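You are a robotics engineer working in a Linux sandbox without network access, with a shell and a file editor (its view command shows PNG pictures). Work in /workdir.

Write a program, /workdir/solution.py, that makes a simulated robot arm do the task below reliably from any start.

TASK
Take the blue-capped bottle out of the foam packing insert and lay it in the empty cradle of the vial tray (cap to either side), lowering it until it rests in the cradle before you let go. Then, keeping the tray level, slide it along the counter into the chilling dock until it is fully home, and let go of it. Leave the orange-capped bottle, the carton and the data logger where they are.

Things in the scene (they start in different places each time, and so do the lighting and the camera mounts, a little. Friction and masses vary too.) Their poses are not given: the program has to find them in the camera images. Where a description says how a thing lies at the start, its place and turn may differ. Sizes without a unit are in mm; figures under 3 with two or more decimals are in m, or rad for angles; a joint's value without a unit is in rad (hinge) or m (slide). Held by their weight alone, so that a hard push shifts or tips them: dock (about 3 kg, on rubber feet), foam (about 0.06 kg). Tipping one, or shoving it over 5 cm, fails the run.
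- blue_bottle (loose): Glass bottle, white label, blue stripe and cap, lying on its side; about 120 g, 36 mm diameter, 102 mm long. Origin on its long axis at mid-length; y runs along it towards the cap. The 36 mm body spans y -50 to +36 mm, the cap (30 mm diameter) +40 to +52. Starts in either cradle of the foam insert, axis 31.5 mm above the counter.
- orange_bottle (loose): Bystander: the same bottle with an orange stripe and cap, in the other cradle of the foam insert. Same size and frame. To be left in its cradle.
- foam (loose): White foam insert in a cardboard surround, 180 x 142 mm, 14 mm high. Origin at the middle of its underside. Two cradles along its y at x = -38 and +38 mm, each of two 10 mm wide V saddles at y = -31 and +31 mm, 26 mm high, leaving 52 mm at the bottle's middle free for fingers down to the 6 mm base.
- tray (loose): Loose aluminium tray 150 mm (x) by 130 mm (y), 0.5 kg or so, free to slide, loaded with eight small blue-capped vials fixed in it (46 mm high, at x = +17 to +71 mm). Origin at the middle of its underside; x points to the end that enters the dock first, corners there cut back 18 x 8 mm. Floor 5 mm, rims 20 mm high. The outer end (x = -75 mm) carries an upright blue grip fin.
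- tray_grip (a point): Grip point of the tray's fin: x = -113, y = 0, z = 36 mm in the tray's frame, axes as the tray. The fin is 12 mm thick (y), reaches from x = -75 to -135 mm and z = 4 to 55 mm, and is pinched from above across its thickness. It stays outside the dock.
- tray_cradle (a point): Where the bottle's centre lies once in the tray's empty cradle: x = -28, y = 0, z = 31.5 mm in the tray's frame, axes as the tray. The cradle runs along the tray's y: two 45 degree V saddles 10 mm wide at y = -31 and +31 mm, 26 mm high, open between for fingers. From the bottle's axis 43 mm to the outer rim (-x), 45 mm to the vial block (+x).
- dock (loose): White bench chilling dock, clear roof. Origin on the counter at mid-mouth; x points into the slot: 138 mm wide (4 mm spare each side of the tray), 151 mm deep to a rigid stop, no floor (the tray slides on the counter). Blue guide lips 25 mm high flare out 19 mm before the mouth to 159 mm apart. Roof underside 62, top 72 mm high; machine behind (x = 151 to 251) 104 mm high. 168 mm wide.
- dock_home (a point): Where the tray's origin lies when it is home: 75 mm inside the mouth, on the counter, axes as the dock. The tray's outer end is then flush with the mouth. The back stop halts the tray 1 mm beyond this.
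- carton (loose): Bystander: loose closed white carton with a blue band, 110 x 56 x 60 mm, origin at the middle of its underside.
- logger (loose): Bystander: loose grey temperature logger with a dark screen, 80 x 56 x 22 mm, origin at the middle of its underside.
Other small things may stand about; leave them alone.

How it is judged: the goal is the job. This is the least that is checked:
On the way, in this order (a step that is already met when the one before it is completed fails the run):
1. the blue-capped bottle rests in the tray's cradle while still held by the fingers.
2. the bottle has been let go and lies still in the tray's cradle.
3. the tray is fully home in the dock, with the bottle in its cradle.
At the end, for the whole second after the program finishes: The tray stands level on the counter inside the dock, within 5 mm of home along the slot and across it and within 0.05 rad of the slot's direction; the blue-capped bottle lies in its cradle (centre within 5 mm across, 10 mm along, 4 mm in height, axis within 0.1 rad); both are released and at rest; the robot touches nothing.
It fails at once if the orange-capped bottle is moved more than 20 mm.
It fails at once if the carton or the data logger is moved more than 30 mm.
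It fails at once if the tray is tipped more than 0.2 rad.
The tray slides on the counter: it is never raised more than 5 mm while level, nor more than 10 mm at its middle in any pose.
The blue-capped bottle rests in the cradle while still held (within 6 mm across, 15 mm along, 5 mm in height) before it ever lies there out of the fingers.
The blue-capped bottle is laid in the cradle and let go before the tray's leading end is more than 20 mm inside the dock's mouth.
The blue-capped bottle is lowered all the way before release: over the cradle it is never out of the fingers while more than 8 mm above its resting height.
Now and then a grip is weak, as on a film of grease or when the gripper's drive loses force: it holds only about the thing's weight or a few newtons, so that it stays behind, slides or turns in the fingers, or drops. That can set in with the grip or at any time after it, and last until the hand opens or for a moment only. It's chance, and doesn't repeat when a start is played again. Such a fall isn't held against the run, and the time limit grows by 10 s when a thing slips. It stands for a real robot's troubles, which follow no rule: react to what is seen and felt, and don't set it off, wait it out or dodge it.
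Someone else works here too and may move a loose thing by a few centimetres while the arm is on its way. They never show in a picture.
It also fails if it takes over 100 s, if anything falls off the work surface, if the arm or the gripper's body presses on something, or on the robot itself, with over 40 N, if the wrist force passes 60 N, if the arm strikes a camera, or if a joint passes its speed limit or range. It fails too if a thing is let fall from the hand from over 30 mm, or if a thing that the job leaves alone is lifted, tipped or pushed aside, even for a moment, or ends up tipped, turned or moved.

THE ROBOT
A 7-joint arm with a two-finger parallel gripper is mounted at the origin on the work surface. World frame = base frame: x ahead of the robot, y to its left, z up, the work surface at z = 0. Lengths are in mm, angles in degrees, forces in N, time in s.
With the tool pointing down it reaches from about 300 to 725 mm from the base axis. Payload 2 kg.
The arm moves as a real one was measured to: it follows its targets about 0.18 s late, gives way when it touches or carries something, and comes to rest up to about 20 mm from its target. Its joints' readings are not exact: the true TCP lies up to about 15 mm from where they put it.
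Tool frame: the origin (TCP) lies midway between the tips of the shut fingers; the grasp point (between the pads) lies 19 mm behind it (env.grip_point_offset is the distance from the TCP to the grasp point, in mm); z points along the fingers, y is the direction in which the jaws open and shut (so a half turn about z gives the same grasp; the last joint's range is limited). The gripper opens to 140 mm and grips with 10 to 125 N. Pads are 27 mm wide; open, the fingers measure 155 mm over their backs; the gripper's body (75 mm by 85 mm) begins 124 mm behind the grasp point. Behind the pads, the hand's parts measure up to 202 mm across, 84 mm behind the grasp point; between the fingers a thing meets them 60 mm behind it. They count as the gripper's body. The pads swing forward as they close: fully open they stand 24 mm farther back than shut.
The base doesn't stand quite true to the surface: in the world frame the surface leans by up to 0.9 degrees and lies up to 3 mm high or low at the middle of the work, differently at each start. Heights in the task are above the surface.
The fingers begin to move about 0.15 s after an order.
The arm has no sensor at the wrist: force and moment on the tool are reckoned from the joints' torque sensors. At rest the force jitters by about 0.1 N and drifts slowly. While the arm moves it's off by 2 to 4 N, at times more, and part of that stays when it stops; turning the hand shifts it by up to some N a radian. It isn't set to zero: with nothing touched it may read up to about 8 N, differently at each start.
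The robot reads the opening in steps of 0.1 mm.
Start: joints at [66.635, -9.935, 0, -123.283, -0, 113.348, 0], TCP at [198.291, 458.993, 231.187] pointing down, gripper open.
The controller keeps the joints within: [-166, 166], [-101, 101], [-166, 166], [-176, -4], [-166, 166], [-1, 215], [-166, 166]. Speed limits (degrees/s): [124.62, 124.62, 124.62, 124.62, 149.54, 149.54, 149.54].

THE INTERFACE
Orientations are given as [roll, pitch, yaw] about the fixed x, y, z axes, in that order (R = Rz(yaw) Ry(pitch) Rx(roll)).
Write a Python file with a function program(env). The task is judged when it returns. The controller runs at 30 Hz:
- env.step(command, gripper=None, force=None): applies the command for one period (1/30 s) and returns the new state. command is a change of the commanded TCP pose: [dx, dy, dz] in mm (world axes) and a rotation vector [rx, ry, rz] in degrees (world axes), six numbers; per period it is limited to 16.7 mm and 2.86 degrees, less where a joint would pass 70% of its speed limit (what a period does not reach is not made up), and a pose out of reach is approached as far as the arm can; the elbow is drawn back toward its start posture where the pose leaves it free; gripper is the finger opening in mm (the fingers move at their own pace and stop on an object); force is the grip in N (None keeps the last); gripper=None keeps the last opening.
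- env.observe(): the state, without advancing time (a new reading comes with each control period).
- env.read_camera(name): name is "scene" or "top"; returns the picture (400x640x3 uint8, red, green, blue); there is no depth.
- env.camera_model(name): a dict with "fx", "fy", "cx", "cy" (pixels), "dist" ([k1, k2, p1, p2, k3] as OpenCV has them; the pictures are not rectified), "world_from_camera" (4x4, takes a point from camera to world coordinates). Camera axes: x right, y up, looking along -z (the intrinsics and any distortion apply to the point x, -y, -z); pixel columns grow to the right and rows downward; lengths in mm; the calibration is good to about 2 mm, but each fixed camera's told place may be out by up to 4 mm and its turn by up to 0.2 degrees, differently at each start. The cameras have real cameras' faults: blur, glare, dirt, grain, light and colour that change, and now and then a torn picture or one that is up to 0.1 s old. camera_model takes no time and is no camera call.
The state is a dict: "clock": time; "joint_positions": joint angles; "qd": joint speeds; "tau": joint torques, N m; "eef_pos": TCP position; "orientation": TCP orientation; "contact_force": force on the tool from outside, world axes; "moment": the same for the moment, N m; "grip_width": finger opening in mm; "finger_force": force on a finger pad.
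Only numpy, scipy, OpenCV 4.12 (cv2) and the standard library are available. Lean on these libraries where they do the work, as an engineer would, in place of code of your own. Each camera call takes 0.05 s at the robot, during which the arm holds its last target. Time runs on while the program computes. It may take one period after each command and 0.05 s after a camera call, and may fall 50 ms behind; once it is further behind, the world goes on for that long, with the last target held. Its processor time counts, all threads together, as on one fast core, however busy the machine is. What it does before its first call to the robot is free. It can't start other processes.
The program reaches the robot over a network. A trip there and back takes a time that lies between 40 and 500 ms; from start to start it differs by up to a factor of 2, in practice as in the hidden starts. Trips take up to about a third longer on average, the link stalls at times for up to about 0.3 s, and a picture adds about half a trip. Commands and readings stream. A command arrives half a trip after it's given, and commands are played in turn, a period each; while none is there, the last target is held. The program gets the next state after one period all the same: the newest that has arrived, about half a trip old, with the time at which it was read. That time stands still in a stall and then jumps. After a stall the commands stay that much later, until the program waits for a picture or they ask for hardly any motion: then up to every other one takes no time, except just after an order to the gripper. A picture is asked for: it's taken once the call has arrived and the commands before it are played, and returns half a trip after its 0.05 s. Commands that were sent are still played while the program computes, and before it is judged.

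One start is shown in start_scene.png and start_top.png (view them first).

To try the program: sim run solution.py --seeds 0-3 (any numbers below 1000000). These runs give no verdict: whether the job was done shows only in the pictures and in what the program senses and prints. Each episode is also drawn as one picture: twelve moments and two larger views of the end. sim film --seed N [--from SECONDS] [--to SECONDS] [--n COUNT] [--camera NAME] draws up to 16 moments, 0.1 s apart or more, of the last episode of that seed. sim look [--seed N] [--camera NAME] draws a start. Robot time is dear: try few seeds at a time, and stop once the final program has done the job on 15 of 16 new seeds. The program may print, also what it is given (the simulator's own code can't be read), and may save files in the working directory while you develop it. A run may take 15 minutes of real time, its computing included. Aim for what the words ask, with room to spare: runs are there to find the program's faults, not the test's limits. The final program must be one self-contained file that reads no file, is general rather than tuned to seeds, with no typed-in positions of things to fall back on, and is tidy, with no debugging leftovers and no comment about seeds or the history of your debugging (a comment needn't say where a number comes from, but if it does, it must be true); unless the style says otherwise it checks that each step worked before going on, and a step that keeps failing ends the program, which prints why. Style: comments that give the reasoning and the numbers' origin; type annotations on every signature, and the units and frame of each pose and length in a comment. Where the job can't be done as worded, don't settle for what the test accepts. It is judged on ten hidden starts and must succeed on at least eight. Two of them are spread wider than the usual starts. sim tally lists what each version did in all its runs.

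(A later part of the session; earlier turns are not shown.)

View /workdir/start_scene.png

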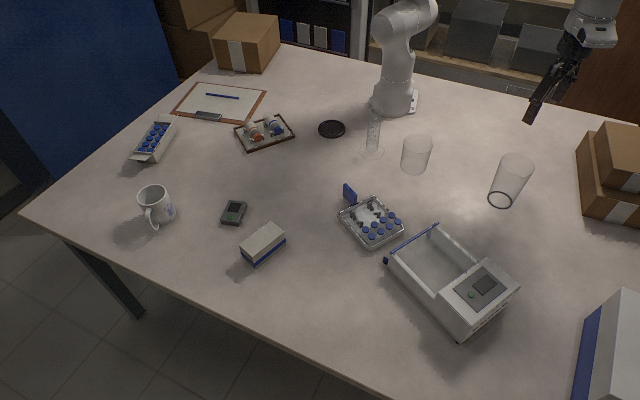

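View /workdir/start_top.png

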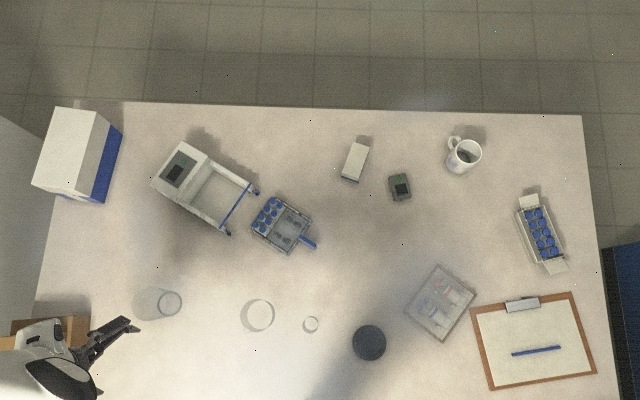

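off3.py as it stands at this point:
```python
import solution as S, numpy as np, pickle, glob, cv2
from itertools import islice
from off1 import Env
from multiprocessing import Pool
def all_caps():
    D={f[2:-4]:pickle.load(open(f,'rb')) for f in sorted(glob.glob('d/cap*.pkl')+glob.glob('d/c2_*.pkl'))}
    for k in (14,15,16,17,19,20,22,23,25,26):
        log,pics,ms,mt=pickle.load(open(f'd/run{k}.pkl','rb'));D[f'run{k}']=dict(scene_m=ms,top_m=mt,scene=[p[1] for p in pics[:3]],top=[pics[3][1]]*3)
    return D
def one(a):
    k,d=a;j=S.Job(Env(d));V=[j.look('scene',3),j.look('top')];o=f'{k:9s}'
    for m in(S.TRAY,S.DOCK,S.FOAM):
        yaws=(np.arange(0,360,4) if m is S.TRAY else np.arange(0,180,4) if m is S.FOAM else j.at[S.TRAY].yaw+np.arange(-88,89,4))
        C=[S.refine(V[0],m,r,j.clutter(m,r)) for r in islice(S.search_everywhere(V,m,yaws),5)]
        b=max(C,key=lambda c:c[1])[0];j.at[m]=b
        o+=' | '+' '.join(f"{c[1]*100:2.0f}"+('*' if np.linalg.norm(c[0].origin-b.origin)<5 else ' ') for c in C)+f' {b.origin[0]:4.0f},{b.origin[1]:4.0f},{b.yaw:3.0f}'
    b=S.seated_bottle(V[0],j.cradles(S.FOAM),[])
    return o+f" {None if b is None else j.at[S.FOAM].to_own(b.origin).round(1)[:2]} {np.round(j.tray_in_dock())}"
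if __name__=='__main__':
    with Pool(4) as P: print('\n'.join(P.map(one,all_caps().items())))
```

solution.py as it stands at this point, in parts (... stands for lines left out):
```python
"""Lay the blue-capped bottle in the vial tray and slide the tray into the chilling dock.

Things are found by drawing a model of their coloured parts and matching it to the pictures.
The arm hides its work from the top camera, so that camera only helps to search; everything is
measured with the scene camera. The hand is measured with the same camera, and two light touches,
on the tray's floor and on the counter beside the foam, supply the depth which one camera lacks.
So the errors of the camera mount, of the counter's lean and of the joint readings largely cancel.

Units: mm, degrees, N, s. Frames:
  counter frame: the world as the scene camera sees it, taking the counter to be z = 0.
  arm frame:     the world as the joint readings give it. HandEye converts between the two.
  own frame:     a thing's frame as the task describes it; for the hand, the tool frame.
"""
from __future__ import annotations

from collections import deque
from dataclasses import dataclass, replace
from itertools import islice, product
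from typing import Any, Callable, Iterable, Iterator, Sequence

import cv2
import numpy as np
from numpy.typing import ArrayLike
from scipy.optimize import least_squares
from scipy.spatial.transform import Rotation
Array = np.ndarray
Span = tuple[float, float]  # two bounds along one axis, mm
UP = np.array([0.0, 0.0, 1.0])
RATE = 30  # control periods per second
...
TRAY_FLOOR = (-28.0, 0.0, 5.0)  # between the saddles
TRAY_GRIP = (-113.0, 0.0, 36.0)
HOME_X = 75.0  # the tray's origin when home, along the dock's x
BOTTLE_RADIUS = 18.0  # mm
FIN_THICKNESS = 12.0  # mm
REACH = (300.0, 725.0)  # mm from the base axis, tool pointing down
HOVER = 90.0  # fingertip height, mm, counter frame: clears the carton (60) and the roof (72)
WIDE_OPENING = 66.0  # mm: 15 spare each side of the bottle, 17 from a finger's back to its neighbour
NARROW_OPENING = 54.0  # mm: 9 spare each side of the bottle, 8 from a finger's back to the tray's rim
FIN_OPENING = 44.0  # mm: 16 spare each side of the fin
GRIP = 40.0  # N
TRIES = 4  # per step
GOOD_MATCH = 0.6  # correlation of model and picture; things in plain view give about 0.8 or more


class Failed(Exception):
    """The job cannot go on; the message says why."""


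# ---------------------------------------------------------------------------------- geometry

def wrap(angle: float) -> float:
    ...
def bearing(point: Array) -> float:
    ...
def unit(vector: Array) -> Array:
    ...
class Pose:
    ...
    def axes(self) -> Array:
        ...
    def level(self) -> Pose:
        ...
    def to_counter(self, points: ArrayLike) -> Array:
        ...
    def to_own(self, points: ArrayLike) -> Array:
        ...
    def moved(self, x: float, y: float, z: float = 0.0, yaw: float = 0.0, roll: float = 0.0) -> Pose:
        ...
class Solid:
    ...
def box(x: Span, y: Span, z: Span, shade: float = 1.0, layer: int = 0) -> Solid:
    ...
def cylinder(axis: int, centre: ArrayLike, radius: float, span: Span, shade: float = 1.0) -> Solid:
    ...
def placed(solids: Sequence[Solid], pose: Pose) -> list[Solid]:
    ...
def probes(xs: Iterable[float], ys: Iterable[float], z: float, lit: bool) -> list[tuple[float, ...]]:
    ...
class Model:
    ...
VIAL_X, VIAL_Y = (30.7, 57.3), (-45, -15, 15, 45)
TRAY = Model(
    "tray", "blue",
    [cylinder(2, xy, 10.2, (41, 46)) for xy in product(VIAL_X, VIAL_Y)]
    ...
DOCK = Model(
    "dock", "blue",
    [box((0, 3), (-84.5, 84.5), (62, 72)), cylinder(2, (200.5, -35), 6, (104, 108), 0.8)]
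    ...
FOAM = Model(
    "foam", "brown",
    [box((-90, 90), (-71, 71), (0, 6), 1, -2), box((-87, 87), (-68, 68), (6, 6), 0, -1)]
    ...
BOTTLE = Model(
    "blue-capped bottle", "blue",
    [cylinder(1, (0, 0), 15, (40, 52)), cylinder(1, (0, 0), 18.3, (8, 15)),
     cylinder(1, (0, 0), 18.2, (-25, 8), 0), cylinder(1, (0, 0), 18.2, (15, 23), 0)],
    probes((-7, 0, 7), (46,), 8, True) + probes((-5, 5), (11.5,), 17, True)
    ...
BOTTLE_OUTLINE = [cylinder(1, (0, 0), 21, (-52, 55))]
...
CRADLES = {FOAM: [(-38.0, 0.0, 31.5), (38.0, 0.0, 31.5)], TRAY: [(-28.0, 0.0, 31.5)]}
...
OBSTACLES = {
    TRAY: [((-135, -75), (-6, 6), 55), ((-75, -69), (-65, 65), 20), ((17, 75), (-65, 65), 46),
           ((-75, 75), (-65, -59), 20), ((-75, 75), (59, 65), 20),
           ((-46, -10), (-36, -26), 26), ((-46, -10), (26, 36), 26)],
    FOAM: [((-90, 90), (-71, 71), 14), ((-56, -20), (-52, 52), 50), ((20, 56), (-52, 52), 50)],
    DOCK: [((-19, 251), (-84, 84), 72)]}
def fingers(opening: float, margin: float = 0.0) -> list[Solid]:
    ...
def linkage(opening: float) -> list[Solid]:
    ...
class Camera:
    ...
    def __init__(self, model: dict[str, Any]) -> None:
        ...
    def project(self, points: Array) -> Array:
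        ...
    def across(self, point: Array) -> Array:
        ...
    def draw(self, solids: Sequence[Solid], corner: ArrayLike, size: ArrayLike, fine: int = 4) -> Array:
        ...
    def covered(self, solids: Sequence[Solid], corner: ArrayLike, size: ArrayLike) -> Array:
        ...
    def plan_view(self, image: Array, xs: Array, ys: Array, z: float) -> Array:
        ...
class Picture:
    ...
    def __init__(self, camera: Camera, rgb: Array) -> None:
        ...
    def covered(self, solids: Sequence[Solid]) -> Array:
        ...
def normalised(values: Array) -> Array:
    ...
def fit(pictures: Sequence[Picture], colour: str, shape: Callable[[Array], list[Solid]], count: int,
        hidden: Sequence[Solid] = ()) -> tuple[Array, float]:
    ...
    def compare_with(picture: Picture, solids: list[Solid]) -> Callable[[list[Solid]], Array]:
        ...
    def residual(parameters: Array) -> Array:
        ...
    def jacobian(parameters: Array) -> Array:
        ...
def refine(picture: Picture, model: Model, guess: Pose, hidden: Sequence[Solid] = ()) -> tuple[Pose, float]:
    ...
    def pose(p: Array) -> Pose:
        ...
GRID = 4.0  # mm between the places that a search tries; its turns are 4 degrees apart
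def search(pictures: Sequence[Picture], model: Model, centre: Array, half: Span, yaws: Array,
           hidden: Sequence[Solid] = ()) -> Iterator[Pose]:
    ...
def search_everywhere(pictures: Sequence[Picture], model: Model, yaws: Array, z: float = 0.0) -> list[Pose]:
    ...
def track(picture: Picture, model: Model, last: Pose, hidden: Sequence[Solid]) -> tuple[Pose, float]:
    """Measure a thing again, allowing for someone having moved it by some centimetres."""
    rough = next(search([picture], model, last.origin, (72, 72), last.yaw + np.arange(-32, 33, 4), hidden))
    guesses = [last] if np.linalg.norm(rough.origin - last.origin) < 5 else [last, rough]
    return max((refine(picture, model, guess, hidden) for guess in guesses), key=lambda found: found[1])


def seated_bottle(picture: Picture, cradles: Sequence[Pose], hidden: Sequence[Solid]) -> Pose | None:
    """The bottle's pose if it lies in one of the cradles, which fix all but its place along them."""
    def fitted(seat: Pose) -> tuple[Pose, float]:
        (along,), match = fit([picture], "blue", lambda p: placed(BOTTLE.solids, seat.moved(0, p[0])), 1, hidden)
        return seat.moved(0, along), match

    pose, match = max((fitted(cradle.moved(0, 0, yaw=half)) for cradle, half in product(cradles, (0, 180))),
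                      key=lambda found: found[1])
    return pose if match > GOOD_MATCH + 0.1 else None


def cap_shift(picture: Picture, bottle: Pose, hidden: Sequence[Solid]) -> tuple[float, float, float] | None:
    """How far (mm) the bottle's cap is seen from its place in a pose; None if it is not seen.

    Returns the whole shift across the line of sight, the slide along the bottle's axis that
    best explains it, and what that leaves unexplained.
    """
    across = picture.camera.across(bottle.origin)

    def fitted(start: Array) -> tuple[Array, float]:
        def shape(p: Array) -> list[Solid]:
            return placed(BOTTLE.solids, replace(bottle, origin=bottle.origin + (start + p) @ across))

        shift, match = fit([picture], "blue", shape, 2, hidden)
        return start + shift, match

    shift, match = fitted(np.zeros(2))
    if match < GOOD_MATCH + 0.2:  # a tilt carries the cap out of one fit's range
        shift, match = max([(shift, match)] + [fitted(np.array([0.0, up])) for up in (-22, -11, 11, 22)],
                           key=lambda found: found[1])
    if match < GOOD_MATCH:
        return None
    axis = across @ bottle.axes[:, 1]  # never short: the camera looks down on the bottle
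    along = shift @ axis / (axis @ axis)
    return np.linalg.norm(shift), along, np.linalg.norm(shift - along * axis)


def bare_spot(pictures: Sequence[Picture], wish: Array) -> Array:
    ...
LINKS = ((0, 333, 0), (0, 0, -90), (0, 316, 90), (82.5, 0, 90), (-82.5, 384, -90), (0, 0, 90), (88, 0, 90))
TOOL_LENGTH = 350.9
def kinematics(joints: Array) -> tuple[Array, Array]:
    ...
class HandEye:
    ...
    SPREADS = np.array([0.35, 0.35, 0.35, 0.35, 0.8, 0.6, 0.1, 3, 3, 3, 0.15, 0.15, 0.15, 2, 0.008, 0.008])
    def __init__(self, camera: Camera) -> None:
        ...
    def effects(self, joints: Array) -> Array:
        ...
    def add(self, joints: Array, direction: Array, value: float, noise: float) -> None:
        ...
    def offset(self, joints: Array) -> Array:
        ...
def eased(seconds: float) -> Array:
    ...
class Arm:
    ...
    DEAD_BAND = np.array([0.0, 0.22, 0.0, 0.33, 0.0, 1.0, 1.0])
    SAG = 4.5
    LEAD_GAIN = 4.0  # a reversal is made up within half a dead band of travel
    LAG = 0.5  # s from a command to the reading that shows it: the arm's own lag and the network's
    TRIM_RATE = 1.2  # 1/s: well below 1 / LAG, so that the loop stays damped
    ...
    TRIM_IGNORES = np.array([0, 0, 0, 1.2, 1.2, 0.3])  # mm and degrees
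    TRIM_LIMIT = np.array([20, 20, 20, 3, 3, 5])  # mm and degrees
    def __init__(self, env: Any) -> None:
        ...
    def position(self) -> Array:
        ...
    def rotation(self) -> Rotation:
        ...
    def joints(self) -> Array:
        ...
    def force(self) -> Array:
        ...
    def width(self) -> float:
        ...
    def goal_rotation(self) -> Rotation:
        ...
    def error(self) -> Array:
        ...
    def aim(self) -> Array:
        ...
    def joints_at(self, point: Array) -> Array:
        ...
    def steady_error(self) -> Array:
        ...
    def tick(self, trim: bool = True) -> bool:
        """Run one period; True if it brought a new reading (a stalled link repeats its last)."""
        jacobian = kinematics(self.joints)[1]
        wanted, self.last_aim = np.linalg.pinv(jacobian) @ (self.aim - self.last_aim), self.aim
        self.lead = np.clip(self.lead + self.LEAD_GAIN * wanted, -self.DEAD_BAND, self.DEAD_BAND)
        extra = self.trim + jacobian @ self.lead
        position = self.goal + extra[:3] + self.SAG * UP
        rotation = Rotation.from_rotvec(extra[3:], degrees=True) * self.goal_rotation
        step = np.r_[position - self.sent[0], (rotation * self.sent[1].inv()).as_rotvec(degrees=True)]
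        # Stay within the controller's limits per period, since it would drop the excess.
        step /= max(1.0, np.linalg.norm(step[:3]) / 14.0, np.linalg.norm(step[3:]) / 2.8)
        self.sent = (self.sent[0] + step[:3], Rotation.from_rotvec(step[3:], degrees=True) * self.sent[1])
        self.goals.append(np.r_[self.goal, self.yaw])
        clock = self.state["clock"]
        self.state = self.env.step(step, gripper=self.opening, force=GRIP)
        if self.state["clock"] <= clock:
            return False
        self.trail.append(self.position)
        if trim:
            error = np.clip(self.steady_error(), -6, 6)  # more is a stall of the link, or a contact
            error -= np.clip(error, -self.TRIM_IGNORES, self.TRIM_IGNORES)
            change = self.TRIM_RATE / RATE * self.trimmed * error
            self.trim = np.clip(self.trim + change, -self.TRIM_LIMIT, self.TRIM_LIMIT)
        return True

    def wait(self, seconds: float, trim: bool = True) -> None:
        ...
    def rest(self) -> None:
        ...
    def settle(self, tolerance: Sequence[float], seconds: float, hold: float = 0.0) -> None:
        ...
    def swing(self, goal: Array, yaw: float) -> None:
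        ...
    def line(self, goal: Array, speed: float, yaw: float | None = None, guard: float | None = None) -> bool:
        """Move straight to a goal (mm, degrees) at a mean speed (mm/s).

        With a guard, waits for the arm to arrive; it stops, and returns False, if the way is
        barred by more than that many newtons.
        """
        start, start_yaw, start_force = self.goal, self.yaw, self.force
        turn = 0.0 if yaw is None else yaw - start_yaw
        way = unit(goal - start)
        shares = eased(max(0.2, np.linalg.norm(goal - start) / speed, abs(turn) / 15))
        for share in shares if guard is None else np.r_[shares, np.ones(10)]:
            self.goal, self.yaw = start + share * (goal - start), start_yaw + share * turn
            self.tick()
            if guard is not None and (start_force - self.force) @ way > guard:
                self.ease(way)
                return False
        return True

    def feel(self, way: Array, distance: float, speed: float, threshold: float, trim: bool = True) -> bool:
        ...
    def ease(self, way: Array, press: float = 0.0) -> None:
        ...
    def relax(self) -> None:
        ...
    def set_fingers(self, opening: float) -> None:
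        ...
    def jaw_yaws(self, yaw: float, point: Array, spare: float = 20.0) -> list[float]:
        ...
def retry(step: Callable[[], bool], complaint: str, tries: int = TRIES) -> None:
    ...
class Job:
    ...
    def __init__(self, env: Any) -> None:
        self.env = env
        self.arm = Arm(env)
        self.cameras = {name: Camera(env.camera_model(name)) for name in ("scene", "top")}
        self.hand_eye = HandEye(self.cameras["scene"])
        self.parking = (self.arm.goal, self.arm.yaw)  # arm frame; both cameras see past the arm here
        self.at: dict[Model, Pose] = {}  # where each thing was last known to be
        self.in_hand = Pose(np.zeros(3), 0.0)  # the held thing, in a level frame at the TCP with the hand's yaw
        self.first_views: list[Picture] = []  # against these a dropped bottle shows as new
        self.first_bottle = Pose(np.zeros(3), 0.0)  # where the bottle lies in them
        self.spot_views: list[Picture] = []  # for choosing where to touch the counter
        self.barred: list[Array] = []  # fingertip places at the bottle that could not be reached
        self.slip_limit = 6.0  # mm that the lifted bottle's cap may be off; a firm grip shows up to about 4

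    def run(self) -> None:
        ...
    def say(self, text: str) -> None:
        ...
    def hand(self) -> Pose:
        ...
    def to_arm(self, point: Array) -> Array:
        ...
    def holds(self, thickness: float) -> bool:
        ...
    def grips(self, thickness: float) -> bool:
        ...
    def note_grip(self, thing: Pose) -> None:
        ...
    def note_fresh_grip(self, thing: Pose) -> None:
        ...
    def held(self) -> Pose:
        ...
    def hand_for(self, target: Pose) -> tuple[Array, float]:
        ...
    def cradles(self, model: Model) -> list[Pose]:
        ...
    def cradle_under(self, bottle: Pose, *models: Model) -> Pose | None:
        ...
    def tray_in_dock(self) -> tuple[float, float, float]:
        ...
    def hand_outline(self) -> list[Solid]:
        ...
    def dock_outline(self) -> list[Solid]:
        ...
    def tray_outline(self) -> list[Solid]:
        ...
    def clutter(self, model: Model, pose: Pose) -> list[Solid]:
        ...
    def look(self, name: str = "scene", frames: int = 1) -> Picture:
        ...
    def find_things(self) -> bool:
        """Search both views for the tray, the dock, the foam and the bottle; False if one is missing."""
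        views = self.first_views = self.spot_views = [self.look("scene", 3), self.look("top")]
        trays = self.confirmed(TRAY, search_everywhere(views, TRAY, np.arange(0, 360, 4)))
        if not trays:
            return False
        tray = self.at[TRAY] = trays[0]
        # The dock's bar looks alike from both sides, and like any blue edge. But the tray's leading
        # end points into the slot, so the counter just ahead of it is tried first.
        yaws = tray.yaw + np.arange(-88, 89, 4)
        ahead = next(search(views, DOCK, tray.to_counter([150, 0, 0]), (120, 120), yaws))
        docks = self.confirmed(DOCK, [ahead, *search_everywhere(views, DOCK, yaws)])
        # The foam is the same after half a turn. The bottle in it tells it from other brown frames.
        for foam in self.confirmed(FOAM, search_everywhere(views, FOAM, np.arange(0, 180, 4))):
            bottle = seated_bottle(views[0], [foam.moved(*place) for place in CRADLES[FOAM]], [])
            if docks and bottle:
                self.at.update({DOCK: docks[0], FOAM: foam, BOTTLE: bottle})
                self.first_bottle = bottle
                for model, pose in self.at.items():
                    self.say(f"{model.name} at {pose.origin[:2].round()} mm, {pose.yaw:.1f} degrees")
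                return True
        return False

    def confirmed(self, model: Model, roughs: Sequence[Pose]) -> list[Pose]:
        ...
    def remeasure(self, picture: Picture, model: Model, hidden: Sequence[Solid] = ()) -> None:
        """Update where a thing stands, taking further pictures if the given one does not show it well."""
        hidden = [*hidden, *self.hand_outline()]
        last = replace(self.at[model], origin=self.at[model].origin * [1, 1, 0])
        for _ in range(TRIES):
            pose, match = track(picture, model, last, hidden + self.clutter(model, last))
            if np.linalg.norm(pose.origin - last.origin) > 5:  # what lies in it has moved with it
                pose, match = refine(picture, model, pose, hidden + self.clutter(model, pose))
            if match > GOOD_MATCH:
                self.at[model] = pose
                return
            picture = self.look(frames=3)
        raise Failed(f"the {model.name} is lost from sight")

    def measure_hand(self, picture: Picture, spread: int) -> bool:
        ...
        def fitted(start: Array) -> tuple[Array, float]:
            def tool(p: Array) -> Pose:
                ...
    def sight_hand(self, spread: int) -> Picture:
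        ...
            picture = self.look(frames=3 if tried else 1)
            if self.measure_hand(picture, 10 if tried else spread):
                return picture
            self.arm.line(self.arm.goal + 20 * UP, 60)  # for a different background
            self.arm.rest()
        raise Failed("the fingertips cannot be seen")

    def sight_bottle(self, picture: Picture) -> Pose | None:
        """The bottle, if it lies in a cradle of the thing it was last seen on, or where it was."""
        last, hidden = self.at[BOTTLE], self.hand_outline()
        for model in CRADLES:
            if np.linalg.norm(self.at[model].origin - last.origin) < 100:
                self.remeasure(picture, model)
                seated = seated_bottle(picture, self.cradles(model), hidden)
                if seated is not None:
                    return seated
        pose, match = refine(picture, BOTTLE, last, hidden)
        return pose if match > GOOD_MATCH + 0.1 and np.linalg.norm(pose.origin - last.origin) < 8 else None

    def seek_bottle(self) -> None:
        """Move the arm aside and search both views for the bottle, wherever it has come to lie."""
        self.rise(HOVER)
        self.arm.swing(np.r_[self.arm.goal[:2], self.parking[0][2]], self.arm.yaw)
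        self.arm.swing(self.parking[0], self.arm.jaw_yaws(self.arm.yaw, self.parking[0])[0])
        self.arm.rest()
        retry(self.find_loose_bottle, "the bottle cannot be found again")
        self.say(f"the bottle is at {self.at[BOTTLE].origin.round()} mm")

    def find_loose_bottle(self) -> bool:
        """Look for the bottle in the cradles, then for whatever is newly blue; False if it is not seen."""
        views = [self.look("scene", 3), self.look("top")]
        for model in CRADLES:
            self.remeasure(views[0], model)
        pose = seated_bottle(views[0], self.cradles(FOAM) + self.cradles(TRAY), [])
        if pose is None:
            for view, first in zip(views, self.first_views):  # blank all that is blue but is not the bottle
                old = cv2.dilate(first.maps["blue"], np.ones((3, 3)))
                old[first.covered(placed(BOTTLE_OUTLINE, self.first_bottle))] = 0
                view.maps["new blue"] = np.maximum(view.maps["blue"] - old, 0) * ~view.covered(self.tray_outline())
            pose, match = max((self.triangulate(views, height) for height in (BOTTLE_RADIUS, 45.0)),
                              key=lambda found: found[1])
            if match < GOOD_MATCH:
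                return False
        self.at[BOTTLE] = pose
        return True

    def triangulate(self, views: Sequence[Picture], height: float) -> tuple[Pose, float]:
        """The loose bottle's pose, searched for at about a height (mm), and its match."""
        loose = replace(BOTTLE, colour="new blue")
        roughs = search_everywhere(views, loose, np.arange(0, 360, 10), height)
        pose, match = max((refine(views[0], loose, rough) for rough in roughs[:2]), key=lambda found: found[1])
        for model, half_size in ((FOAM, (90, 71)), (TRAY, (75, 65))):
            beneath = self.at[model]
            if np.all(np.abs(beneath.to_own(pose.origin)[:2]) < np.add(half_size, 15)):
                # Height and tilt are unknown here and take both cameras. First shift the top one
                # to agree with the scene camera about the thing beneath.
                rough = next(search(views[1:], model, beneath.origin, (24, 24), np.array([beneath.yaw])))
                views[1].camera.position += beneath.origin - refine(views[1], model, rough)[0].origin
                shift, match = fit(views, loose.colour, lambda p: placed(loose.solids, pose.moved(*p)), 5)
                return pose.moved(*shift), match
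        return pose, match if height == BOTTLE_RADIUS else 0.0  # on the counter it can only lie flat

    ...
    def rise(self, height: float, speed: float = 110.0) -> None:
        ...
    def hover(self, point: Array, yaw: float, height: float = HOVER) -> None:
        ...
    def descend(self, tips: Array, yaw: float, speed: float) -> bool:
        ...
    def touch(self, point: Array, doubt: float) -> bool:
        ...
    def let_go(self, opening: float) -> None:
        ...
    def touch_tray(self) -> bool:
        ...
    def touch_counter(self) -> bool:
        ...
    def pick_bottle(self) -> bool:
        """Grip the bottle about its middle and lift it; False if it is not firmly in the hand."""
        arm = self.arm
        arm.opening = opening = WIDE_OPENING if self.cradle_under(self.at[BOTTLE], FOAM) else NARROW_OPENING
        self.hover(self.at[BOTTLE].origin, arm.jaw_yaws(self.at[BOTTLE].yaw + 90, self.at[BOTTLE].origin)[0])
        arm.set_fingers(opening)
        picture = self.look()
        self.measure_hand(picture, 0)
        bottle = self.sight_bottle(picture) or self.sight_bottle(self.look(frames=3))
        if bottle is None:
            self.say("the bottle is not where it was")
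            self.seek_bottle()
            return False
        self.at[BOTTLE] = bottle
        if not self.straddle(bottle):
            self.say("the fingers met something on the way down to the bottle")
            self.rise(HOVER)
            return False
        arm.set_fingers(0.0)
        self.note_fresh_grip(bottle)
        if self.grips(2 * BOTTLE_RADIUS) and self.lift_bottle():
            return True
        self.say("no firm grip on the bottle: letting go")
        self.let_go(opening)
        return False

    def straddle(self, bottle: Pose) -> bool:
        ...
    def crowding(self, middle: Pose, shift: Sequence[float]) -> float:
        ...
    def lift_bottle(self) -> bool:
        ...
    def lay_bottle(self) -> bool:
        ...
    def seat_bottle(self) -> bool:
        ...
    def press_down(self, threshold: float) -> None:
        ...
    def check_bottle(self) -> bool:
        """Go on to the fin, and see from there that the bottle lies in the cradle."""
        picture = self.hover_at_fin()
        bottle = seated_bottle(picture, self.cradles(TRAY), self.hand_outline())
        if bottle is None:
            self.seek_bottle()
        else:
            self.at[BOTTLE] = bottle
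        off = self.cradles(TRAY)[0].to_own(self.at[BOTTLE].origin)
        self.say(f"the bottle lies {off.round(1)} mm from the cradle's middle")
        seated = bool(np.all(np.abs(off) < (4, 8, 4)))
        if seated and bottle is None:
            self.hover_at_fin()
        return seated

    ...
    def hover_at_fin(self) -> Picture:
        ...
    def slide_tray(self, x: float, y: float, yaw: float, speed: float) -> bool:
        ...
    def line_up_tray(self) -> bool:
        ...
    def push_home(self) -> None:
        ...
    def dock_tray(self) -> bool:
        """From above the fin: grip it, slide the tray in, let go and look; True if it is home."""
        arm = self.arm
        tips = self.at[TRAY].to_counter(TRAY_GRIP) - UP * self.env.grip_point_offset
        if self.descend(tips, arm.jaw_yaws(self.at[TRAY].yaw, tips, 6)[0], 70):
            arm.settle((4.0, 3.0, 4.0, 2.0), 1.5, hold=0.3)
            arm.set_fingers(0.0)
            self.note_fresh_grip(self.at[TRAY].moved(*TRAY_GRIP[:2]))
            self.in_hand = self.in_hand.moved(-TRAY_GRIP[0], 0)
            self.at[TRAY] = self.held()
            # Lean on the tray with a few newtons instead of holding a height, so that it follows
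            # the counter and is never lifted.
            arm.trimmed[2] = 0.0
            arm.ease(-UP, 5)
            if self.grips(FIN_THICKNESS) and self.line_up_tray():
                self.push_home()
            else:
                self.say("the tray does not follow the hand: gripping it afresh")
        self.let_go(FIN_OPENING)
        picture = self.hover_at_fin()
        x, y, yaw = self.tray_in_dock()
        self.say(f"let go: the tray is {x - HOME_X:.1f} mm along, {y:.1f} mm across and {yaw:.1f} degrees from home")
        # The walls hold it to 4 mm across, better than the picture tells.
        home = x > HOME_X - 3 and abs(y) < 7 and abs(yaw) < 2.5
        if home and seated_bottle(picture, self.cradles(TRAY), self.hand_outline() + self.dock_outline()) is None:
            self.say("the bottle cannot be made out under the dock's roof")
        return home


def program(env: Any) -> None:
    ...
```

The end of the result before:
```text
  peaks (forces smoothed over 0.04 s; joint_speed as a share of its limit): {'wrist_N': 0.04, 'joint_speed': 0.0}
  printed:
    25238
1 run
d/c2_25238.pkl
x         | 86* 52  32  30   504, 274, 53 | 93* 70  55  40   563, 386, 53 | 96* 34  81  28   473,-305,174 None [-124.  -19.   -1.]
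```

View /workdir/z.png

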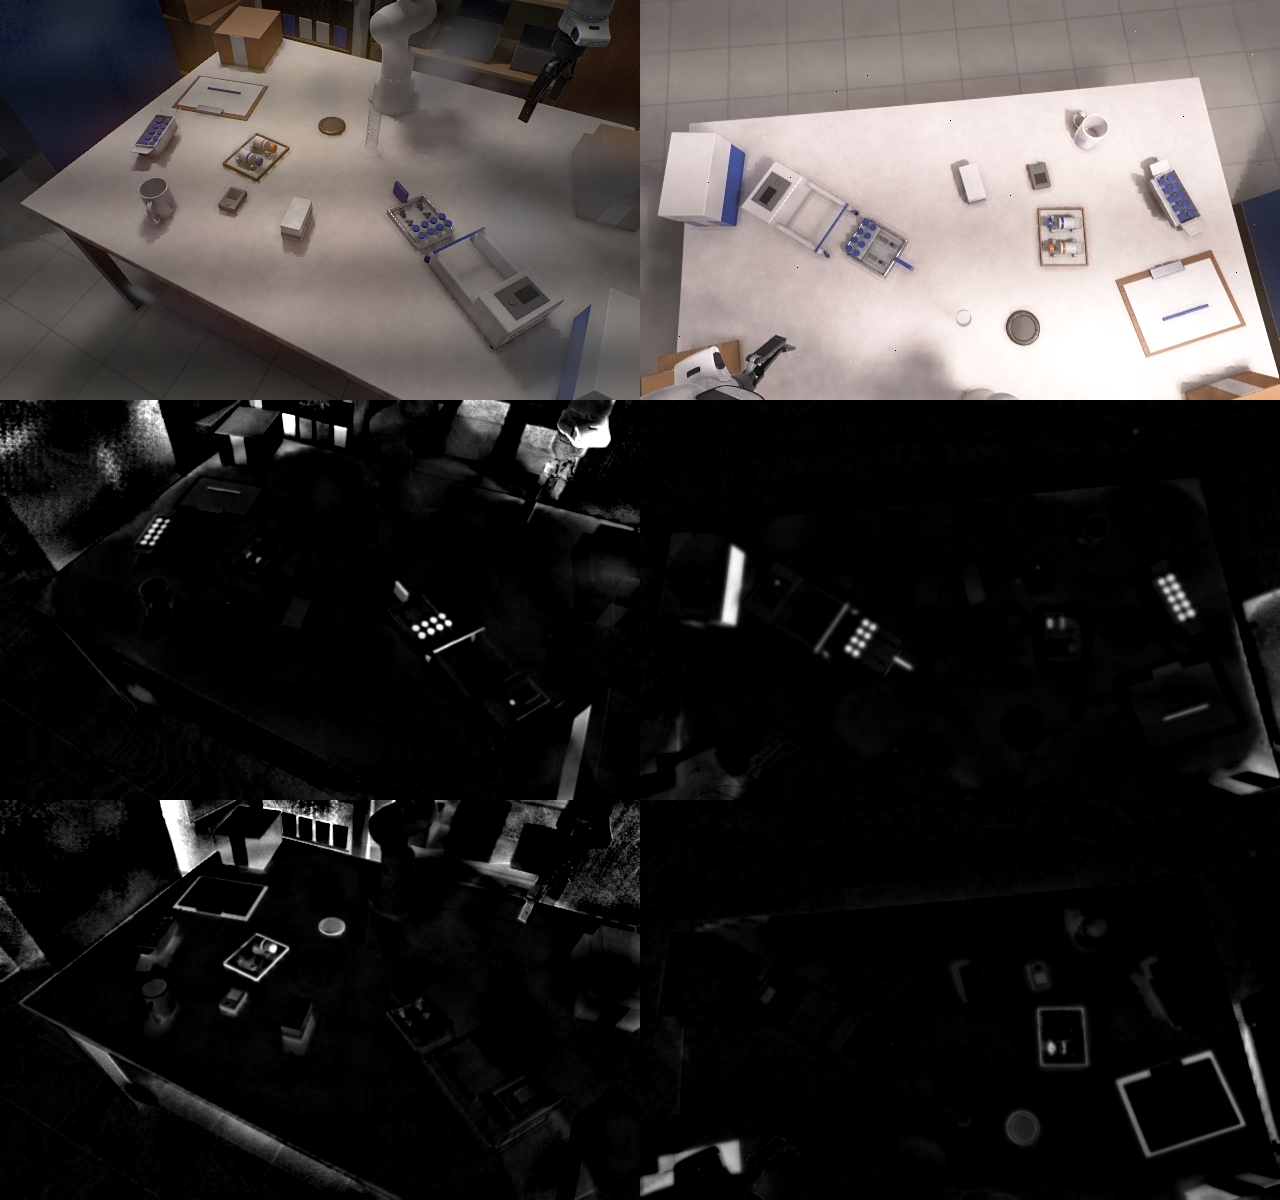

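```bash
cd /workdir && export OMP_NUM_THREADS=1; cat > off7.py <<'E'
from off3 import *
from itertools import product
def hyp(p,F,col='blue'):
    o=[]
    for c,h in product(S.CRADLES[S.FOAM],(0,180)):
        seat=F.moved(*c,yaw=h);(a,),m=S.fit([p],col,lambda q:S.placed(S.BOTTLE.solids,seat.moved(0,q[0])),1);o.append((m,a))
    return np.array(o)
def one(a):
    k,d=a;j=S.Job(Env(d));V=j.first_views=[j.look('scene',3),j.look('top')]
    F=j.confirmed(S.FOAM,S.search_everywhere(V,S.FOAM,np.arange(0,180,4)))[0]
    r=next(S.search(V[1:],S.FOAM,F.origin,(24,24),np.array([F.yaw])));F2,m2=S.refine(V[1],S.FOAM,r,j.clutter(S.FOAM,r))
    o=f'{k:9s}'
    for p,f in((V[0],F),(V[1],F2)):
        H=hyp(p,f);b=H[:,0].argmax();o+=f" | {b} {H[b,0]:.2f} {np.sort(H[:,0])[-2]:5.2f} {H[b,1]:5.1f}"
    return o+f' {m2:.2f}'
if __name__=='__main__':
    with Pool(4) as P: print('\n'.join(P.map(one,all_caps().items())))
E
python3 off7.py | paste - -; python3 - <<'E'
import pickle,cv2,numpy as np,solution as S
d=pickle.load(open('d/c2_25238.pkl','rb'));im=np.median(d['scene'],0).astype(np.uint8);P=S.Picture(S.Camera(d['scene_m']),im)
c=lambda a:cv2.resize(a[125:190,215:300],None,fx=7,fy=7,interpolation=cv2.INTER_NEAREST)
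t=cv2.cvtColor(np.clip(128+(P.maps['blue']-P.maps['brown'])*500,0,255).astype(np.uint8),8)
cv2.imwrite('z.png',np.hstack([c(im[:,:,::-1]),c(t),c(cv2.cvtColor(np.clip(P.maps['blue']*1500,0,255).astype(np.uint8),8))]))
E
```

View /workdir/z.png

```text
c2_10186  | 1 0.97  0.28  -4.7 | 1 0.95  0.42  -4.7 0.89	c2_13664  | 0 0.93  0.14  -5.0 | 0 0.88  0.33  -5.7 0.91
c2_13724  | 2 0.97  0.34  -5.0 | 2 0.96  0.54  -4.7 0.92	c2_15775  | 0 0.97  0.07   0.6 | 0 0.89  0.50   0.0 0.91
c2_21151  | 2 0.97  0.38  -4.5 | 2 0.94  0.42  -3.3 0.89	c2_23384  | 0 0.94  0.38  -4.6 | 0 0.94  0.36  -3.1 0.65
c2_23685  | 2 0.96 -0.13  -2.3 | 2 0.97  0.05  -1.0 0.89	c2_24341  | 3 0.96  0.38  -2.8 | 3 0.96  0.47  -2.7 0.89
c2_25136  | 0 0.94  0.28  -1.0 | 0 0.97  0.48   0.0 0.94	c2_25238  | 1 0.59  0.11  -7.0 | 1 0.94  0.42  -4.3 0.92
c2_26037  | 3 0.96  0.05  -5.5 | 3 0.93  0.63  -5.4 0.88	c2_26702  | 0 0.94  0.65  -2.6 | 0 0.93  0.68  -2.7 0.94
c2_3113   | 1 0.98  0.08  -0.2 | 1 0.97  0.36  -0.1 0.89	c2_31211  | 0 0.96 -0.14  -6.3 | 0 0.97  0.37  -4.6 0.93
c2_31220  | 2 0.96  0.09  -1.6 | 2 0.95  0.47  -1.7 0.90	c2_33729  | 3 0.94  0.50  -2.8 | 3 0.95  0.24  -3.5 0.81
c2_35100  | 1 0.97  0.13   1.8 | 1 0.96  0.54   2.7 0.91	c2_36779  | 2 0.96  0.34  -4.3 | 2 0.92  0.65  -4.2 0.88
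c2_37475  | 0 0.94  0.02   1.8 | 0 0.93  0.16   3.0 0.93	c2_38083  | 1 0.97  0.33   0.1 | 1 0.95  0.08   1.9 0.61
c2_38922  | 1 0.94  0.37  -1.1 | 1 0.83  0.29  -1.3 0.88	c2_39057  | 0 0.76  0.50  -6.6 | 0 0.92  0.25  -7.5 0.90
c2_41269  | 3 0.97  0.14  -2.8 | 3 0.93  0.52  -2.6 0.94	c2_43051  | 3 0.95  0.36  -5.6 | 3 0.95  0.47  -4.3 0.84
c2_46214  | 0 0.95  0.52  -2.4 | 0 0.84  0.45  -0.2 0.88	c2_46560  | 1 0.97  0.44  -0.5 | 1 0.95  0.54   2.0 0.95
c2_5448   | 2 0.98  0.14  -4.0 | 2 0.94  0.73  -5.0 0.89	c2_6918   | 1 0.98  0.23  -2.6 | 1 0.88  0.60  -1.0 0.91
c2_7610   | 0 0.94  0.17  -5.2 | 0 0.95  0.72  -4.2 0.91	c2_8873   | 2 0.96  0.61   0.3 | 2 0.88  0.45  -0.6 0.89
c2_98965  | 0 0.96  0.04  -0.8 | 0 0.92  0.57  -0.8 0.88	cap0      | 1 0.97  0.10  -1.6 | 1 0.95  0.45  -0.9 0.91
cap1      | 0 0.95  0.66   0.0 | 0 0.95  0.50   0.4 0.89	cap10     | 3 0.98  0.52  -0.8 | 3 0.94  0.76   0.6 0.88
cap11     | 0 0.95  0.00  -3.5 | 0 0.95 -0.03  -3.0 0.81	cap2      | 1 0.97  0.47   0.3 | 1 0.94  0.44   1.4 0.84
cap3      | 3 0.97  0.14  -1.4 | 3 0.94  0.67  -0.7 0.92	cap4      | 0 0.94  0.50  -0.4 | 0 0.82  0.62   0.0 0.89
cap5      | 1 0.97  0.41  -1.6 | 1 0.97  0.36  -1.0 0.76	cap6      | 2 0.92 -0.02  -4.6 | 2 0.95  0.66  -4.0 0.84
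cap7      | 3 0.98  0.17  -2.3 | 3 0.91  0.67  -1.7 0.95	cap8      | 3 0.95  0.50  -6.6 | 3 0.92  0.50  -5.7 0.88
cap9      | 1 0.97  0.06   0.1 | 1 0.95  0.45   1.8 0.88	run14     | 1 0.97  0.25  -1.0 | 1 0.65  0.28   0.2 0.89
run15     | 0 0.96  0.51  -2.9 | 0 0.91  0.43  -2.0 0.70	run16     | 2 0.81  0.71  -7.0 | 2 0.95  0.34  -5.0 0.88
run17     | 2 0.97  0.24  -5.0 | 2 0.89  0.47  -4.0 0.95	run19     | 2 0.97  0.20  -3.2 | 2 0.90  0.08  -2.0 0.92
run20     | 0 0.92  0.30  -1.7 | 0 0.97  0.56  -0.8 0.84	run22     | 3 0.96  0.20  -0.1 | 3 0.91  0.59   0.3 0.87
run23     | 1 0.98  0.18  -3.5 | 1 0.90  0.34  -2.1 0.91	run25     | 0 0.94 -0.05   1.8 | 0 0.86  0.28   1.5 0.90
run26     | 2 0.96 -0.05  -2.3 | 2 0.92  0.42  -2.3 0.90
```

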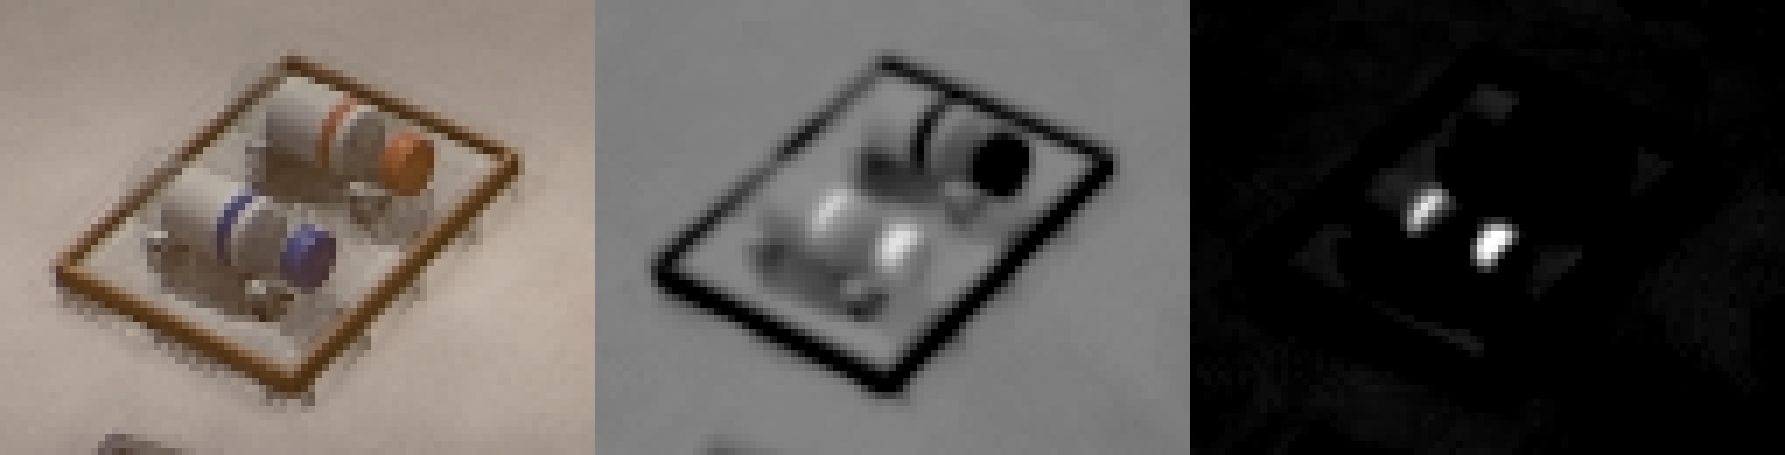

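```bash
cd /workdir && export OMP_NUM_THREADS=1; cp solution.py v4.py; cat > p14.py <<'E'
s=open('solution.py').read()
def R(a,b):
    global s
    assert s.count(a)==1,(s.count(a),a)
    s=s.replace(a,b)
R("from dataclasses","from copy import copy\nfrom dataclasses")
R('''The arm hides its work from the top camera, so that camera only helps to search; everything is
measured with the scene camera. The hand''','''The arm hides its work from the top camera, so that camera only helps to find things; they are
measured with the scene camera. The hand''')
R('''things in plain view give about 0.8 or more
''','''things in plain view give about 0.8 or more
BOTTLE_MATCH = 0.7  # stricter, since the bottle's two small blue patches are more easily matched by chance
FAINT_MATCH = 0.4  # enough, as through dirt on the lens, to confirm that a thing is still where it was
''')
a=s.index("def seated_bottle(");b=s.index("def cap_shift(")
s=s[:a]+'''def aligned(picture: Picture, model: Model, pose: Pose) -> Picture:
    """The picture with its camera shifted to agree with the other camera about a thing's pose."""
    rough = next(search([picture], model, pose.origin, (24, 24), np.array([pose.yaw])))
    result = copy(picture)
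    result.camera = copy(picture.camera)
    result.camera.position = picture.camera.position + pose.origin - refine(picture, model, rough)[0].origin
    return result


def seated_bottle(pictures: Sequence[Picture], model: Model, holder: Pose,
                  hidden: Sequence[Solid] = ()) -> Pose | None:
    """The bottle's pose if it lies in a cradle of a thing, which fixes all but its place along it.

    The picture that shows it best counts, since dirt on a lens can dull the blue.
    """
    def fitted(picture: Picture, seat: Pose) -> tuple[Pose, float]:
        (along,), match = fit([picture], "blue", lambda p: placed(BOTTLE.solids, seat.moved(0, p[0])), 1, hidden)
        return seat.moved(0, along), match

    views = [pictures[0]] + [aligned(picture, model, holder) for picture in pictures[1:]]
    seats = [holder.moved(*place, yaw=half) for place, half in product(CRADLES[model], (0, 180))]
    pose, match = max((fitted(view, seat) for view, seat in product(views, seats)), key=lambda found: found[1])
    return pose if match > BOTTLE_MATCH else None


'''+s[b:]
R("seated_bottle(views[0], [foam.moved(*place) for place in CRADLES[FOAM]], [])","seated_bottle(views, FOAM, foam)")
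R('''            if match > GOOD_MATCH:
                self.at[model] = pose
''','''            if match > (FAINT_MATCH if np.linalg.norm(pose.origin - last.origin) < 3 else GOOD_MATCH):
                self.at[model] = pose
''')
a=s.index("    def sight_bottle(");b=s.index("    def seek_bottle(")
s=s[:a]+'''    def sight_bottle(self, picture: Picture) -> Pose | None:
        """The bottle, if it lies in a cradle of the thing it was last seen on, or where it was."""
        hidden = self.hand_outline()
        for model in CRADLES:
            last, before = self.at[BOTTLE], self.at[model]
            if np.linalg.norm(before.origin - last.origin) < 100:
                cradled = self.cradle_under(last, model)
                self.remeasure(picture, model)
                if cradled:  # it goes wherever its cradle is moved
                    self.at[BOTTLE] = self.at[model].moved(*before.to_own(last.origin), yaw=last.yaw - before.yaw)
                seated = seated_bottle([picture], model, self.at[model], hidden)
                if seated:
                    return seated
        last = self.at[BOTTLE]
        pose, match = refine(picture, BOTTLE, last, hidden)
        if np.linalg.norm(pose.origin - last.origin) > 8:
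            return None
        return pose if match > BOTTLE_MATCH else last if match > FAINT_MATCH and self.untouched else None

'''+s[b:]
R('''        self.barred: list''','''        self.untouched = True  # the hand has not been at the bottle since both cameras placed it
        self.barred: list''')
R('''        self.at[BOTTLE] = bottle
        if not self.straddle''','''        self.at[BOTTLE], self.untouched = bottle, False
        if not self.straddle''')
R("pose = seated_bottle(views[0], self.cradles(FOAM) + self.cradles(TRAY), [])","pose = seated_bottle(views, TRAY, self.at[TRAY]) or seated_bottle(views, FOAM, self.at[FOAM])")
R('''                return False
        self.at[BOTTLE] = pose
''','''                return False
        self.at[BOTTLE], self.untouched = pose, True
''')
a=s.index("                # Height and tilt are unknown here");b=s.index("                return pose.moved(*shift), match")
s=s[:a]+'''                # Height and tilt are unknown here and take both cameras.
                shift, match = fit([views[0], aligned(views[1], model, beneath)], loose.colour,
                                   lambda p: placed(loose.solids, pose.moved(*p)), 5)
'''+s[b:]
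R("seated_bottle(picture, self.cradles(TRAY), self.hand_outline())","seated_bottle([picture], TRAY, self.at[TRAY], self.hand_outline())")
R("if home and seated_bottle(picture, self.cradles(TRAY), self.hand_outline() + self.dock_outline()) is None:","if home and not seated_bottle([picture], TRAY, self.at[TRAY], self.hand_outline() + self.dock_outline()):")
open('solution.py','w').write(s)
E
python3 p14.py; grep -n "seated_bottle" solution.py; cat > off8.py <<'E'
from off3 import *
import io,contextlib
def one(a):
    k,d=a;j=S.Job(Env(d))
    with contextlib.redirect_stdout(io.StringIO()): ok=j.find_things()
    if not ok: return k+' FAIL'
    V=j.first_views;b=j.at[S.BOTTLE]
    # an empty tray must not seem to hold the bottle; nor the clipboard
    e=S.seated_bottle(V,S.TRAY,j.at[S.TRAY])
    F=j.confirmed(S.FOAM,S.search_everywhere(V,S.FOAM,np.arange(0,180,4)))
    return f"{k:9s} {j.at[S.FOAM].to_own(b.origin).round(1)[:2]} {'EMPTY-TRAY HIT' if e else ''} {[bool(S.seated_bottle(V,S.FOAM,f)) for f in F if np.linalg.norm(f.origin-j.at[S.FOAM].origin)>20]}"
if __name__=='__main__':
    with Pool(4) as P: print('\n'.join(P.map(one,all_caps().items())))
E
python3 off8.py | paste - - -
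```

```text
367:def seated_bottle(pictures: Sequence[Picture], model: Model, holder: Pose,
837:            bottle = seated_bottle(views, FOAM, foam)
912:                seated = seated_bottle([picture], model, self.at[model], hidden)
935:        pose = seated_bottle(views, TRAY, self.at[TRAY]) or seated_bottle(views, FOAM, self.at[FOAM])
1182:        bottle = seated_bottle([picture], TRAY, self.at[TRAY], self.hand_outline())
1279:        if home and not seated_bottle([picture], TRAY, self.at[TRAY], self.hand_outline() + self.dock_outline()):
c2_10186  [-38.    4.7]  [False]	c2_13664  [-38.  -5.]  [False]	c2_13724  [38. -5.]  [False]
c2_15775  [-38.    0.6]  [False]	c2_21151  [38.  -4.5]  [False]	c2_23384  [-38.   -4.6]  [False]
c2_23685  [38.  -1.4]  [False]	c2_24341  [38.   2.8]  [False]	c2_25136  [-38.   -0.7]  [False]
c2_25238  [-38.    3.9]  [False]	c2_26037  [38.   5.5]  [False]	c2_26702  [-38.   -2.6]  [False, False]
c2_3113   [-38.    0.2]  [False]	c2_31211  [-38.   -4.5]  [False]	c2_31220  [38.  -1.6]  [False]
c2_33729  [38.   3.5]  [False]	c2_35100  [-38.   -1.8]  [False]	c2_36779  [38.  -4.3]  []
c2_37475  [-38.    1.8]  [False]	c2_38083  [-38.   -0.1]  [False]	c2_38922  [-38.    1.1]  [False]
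c2_39057  [-38.   -7.6]  [False]	c2_41269  [38.   2.8]  [False]	c2_43051  [38.   5.6]  [False, False]
c2_46214  [-38.   -2.4]  [False, False]	c2_46560  [-38.    0.5]  [False]	c2_5448   [38. -4.]  [False]
c2_6918   [-38.    2.6]  [False]	c2_7610   [-38.  -4.]  [False]	c2_8873   [38.   0.3]  [False]
c2_98965  [-38.   -0.8]  [False, False]	cap0      [-38.    1.6]  [False]	cap1      [-38.  -0.]  [False]
cap10     [38.   0.8]  [False]	cap11     [-38.   -3.5]  [False]	cap2      [-38.   -0.3]  [False]
cap3      [38.   1.4]  [False]	cap4      [-38.   -0.4]  [False]	cap5      [-38.    2.2]  [False]
cap6      [38.  -3.9]  [False]	cap7      [38.   2.3]  [False]	cap8      [38.   6.6]  [False]
cap9      [-38.   -0.1]  [False]	run14     [-38.   1.]  [False]	run15     [-38.   -2.9]  [False]
run16     [38.  -4.6]  [False]	run17     [38. -5.]  [False]	run19     [38.  -3.2]  []
run20     [-38.   -0.8]  [False]	run22     [38.   0.1]  [False]	run23     [-38.    3.5]  [False]
run25     [-38.    1.8]  [False]	run26     [38.  -2.3]  [False]
```

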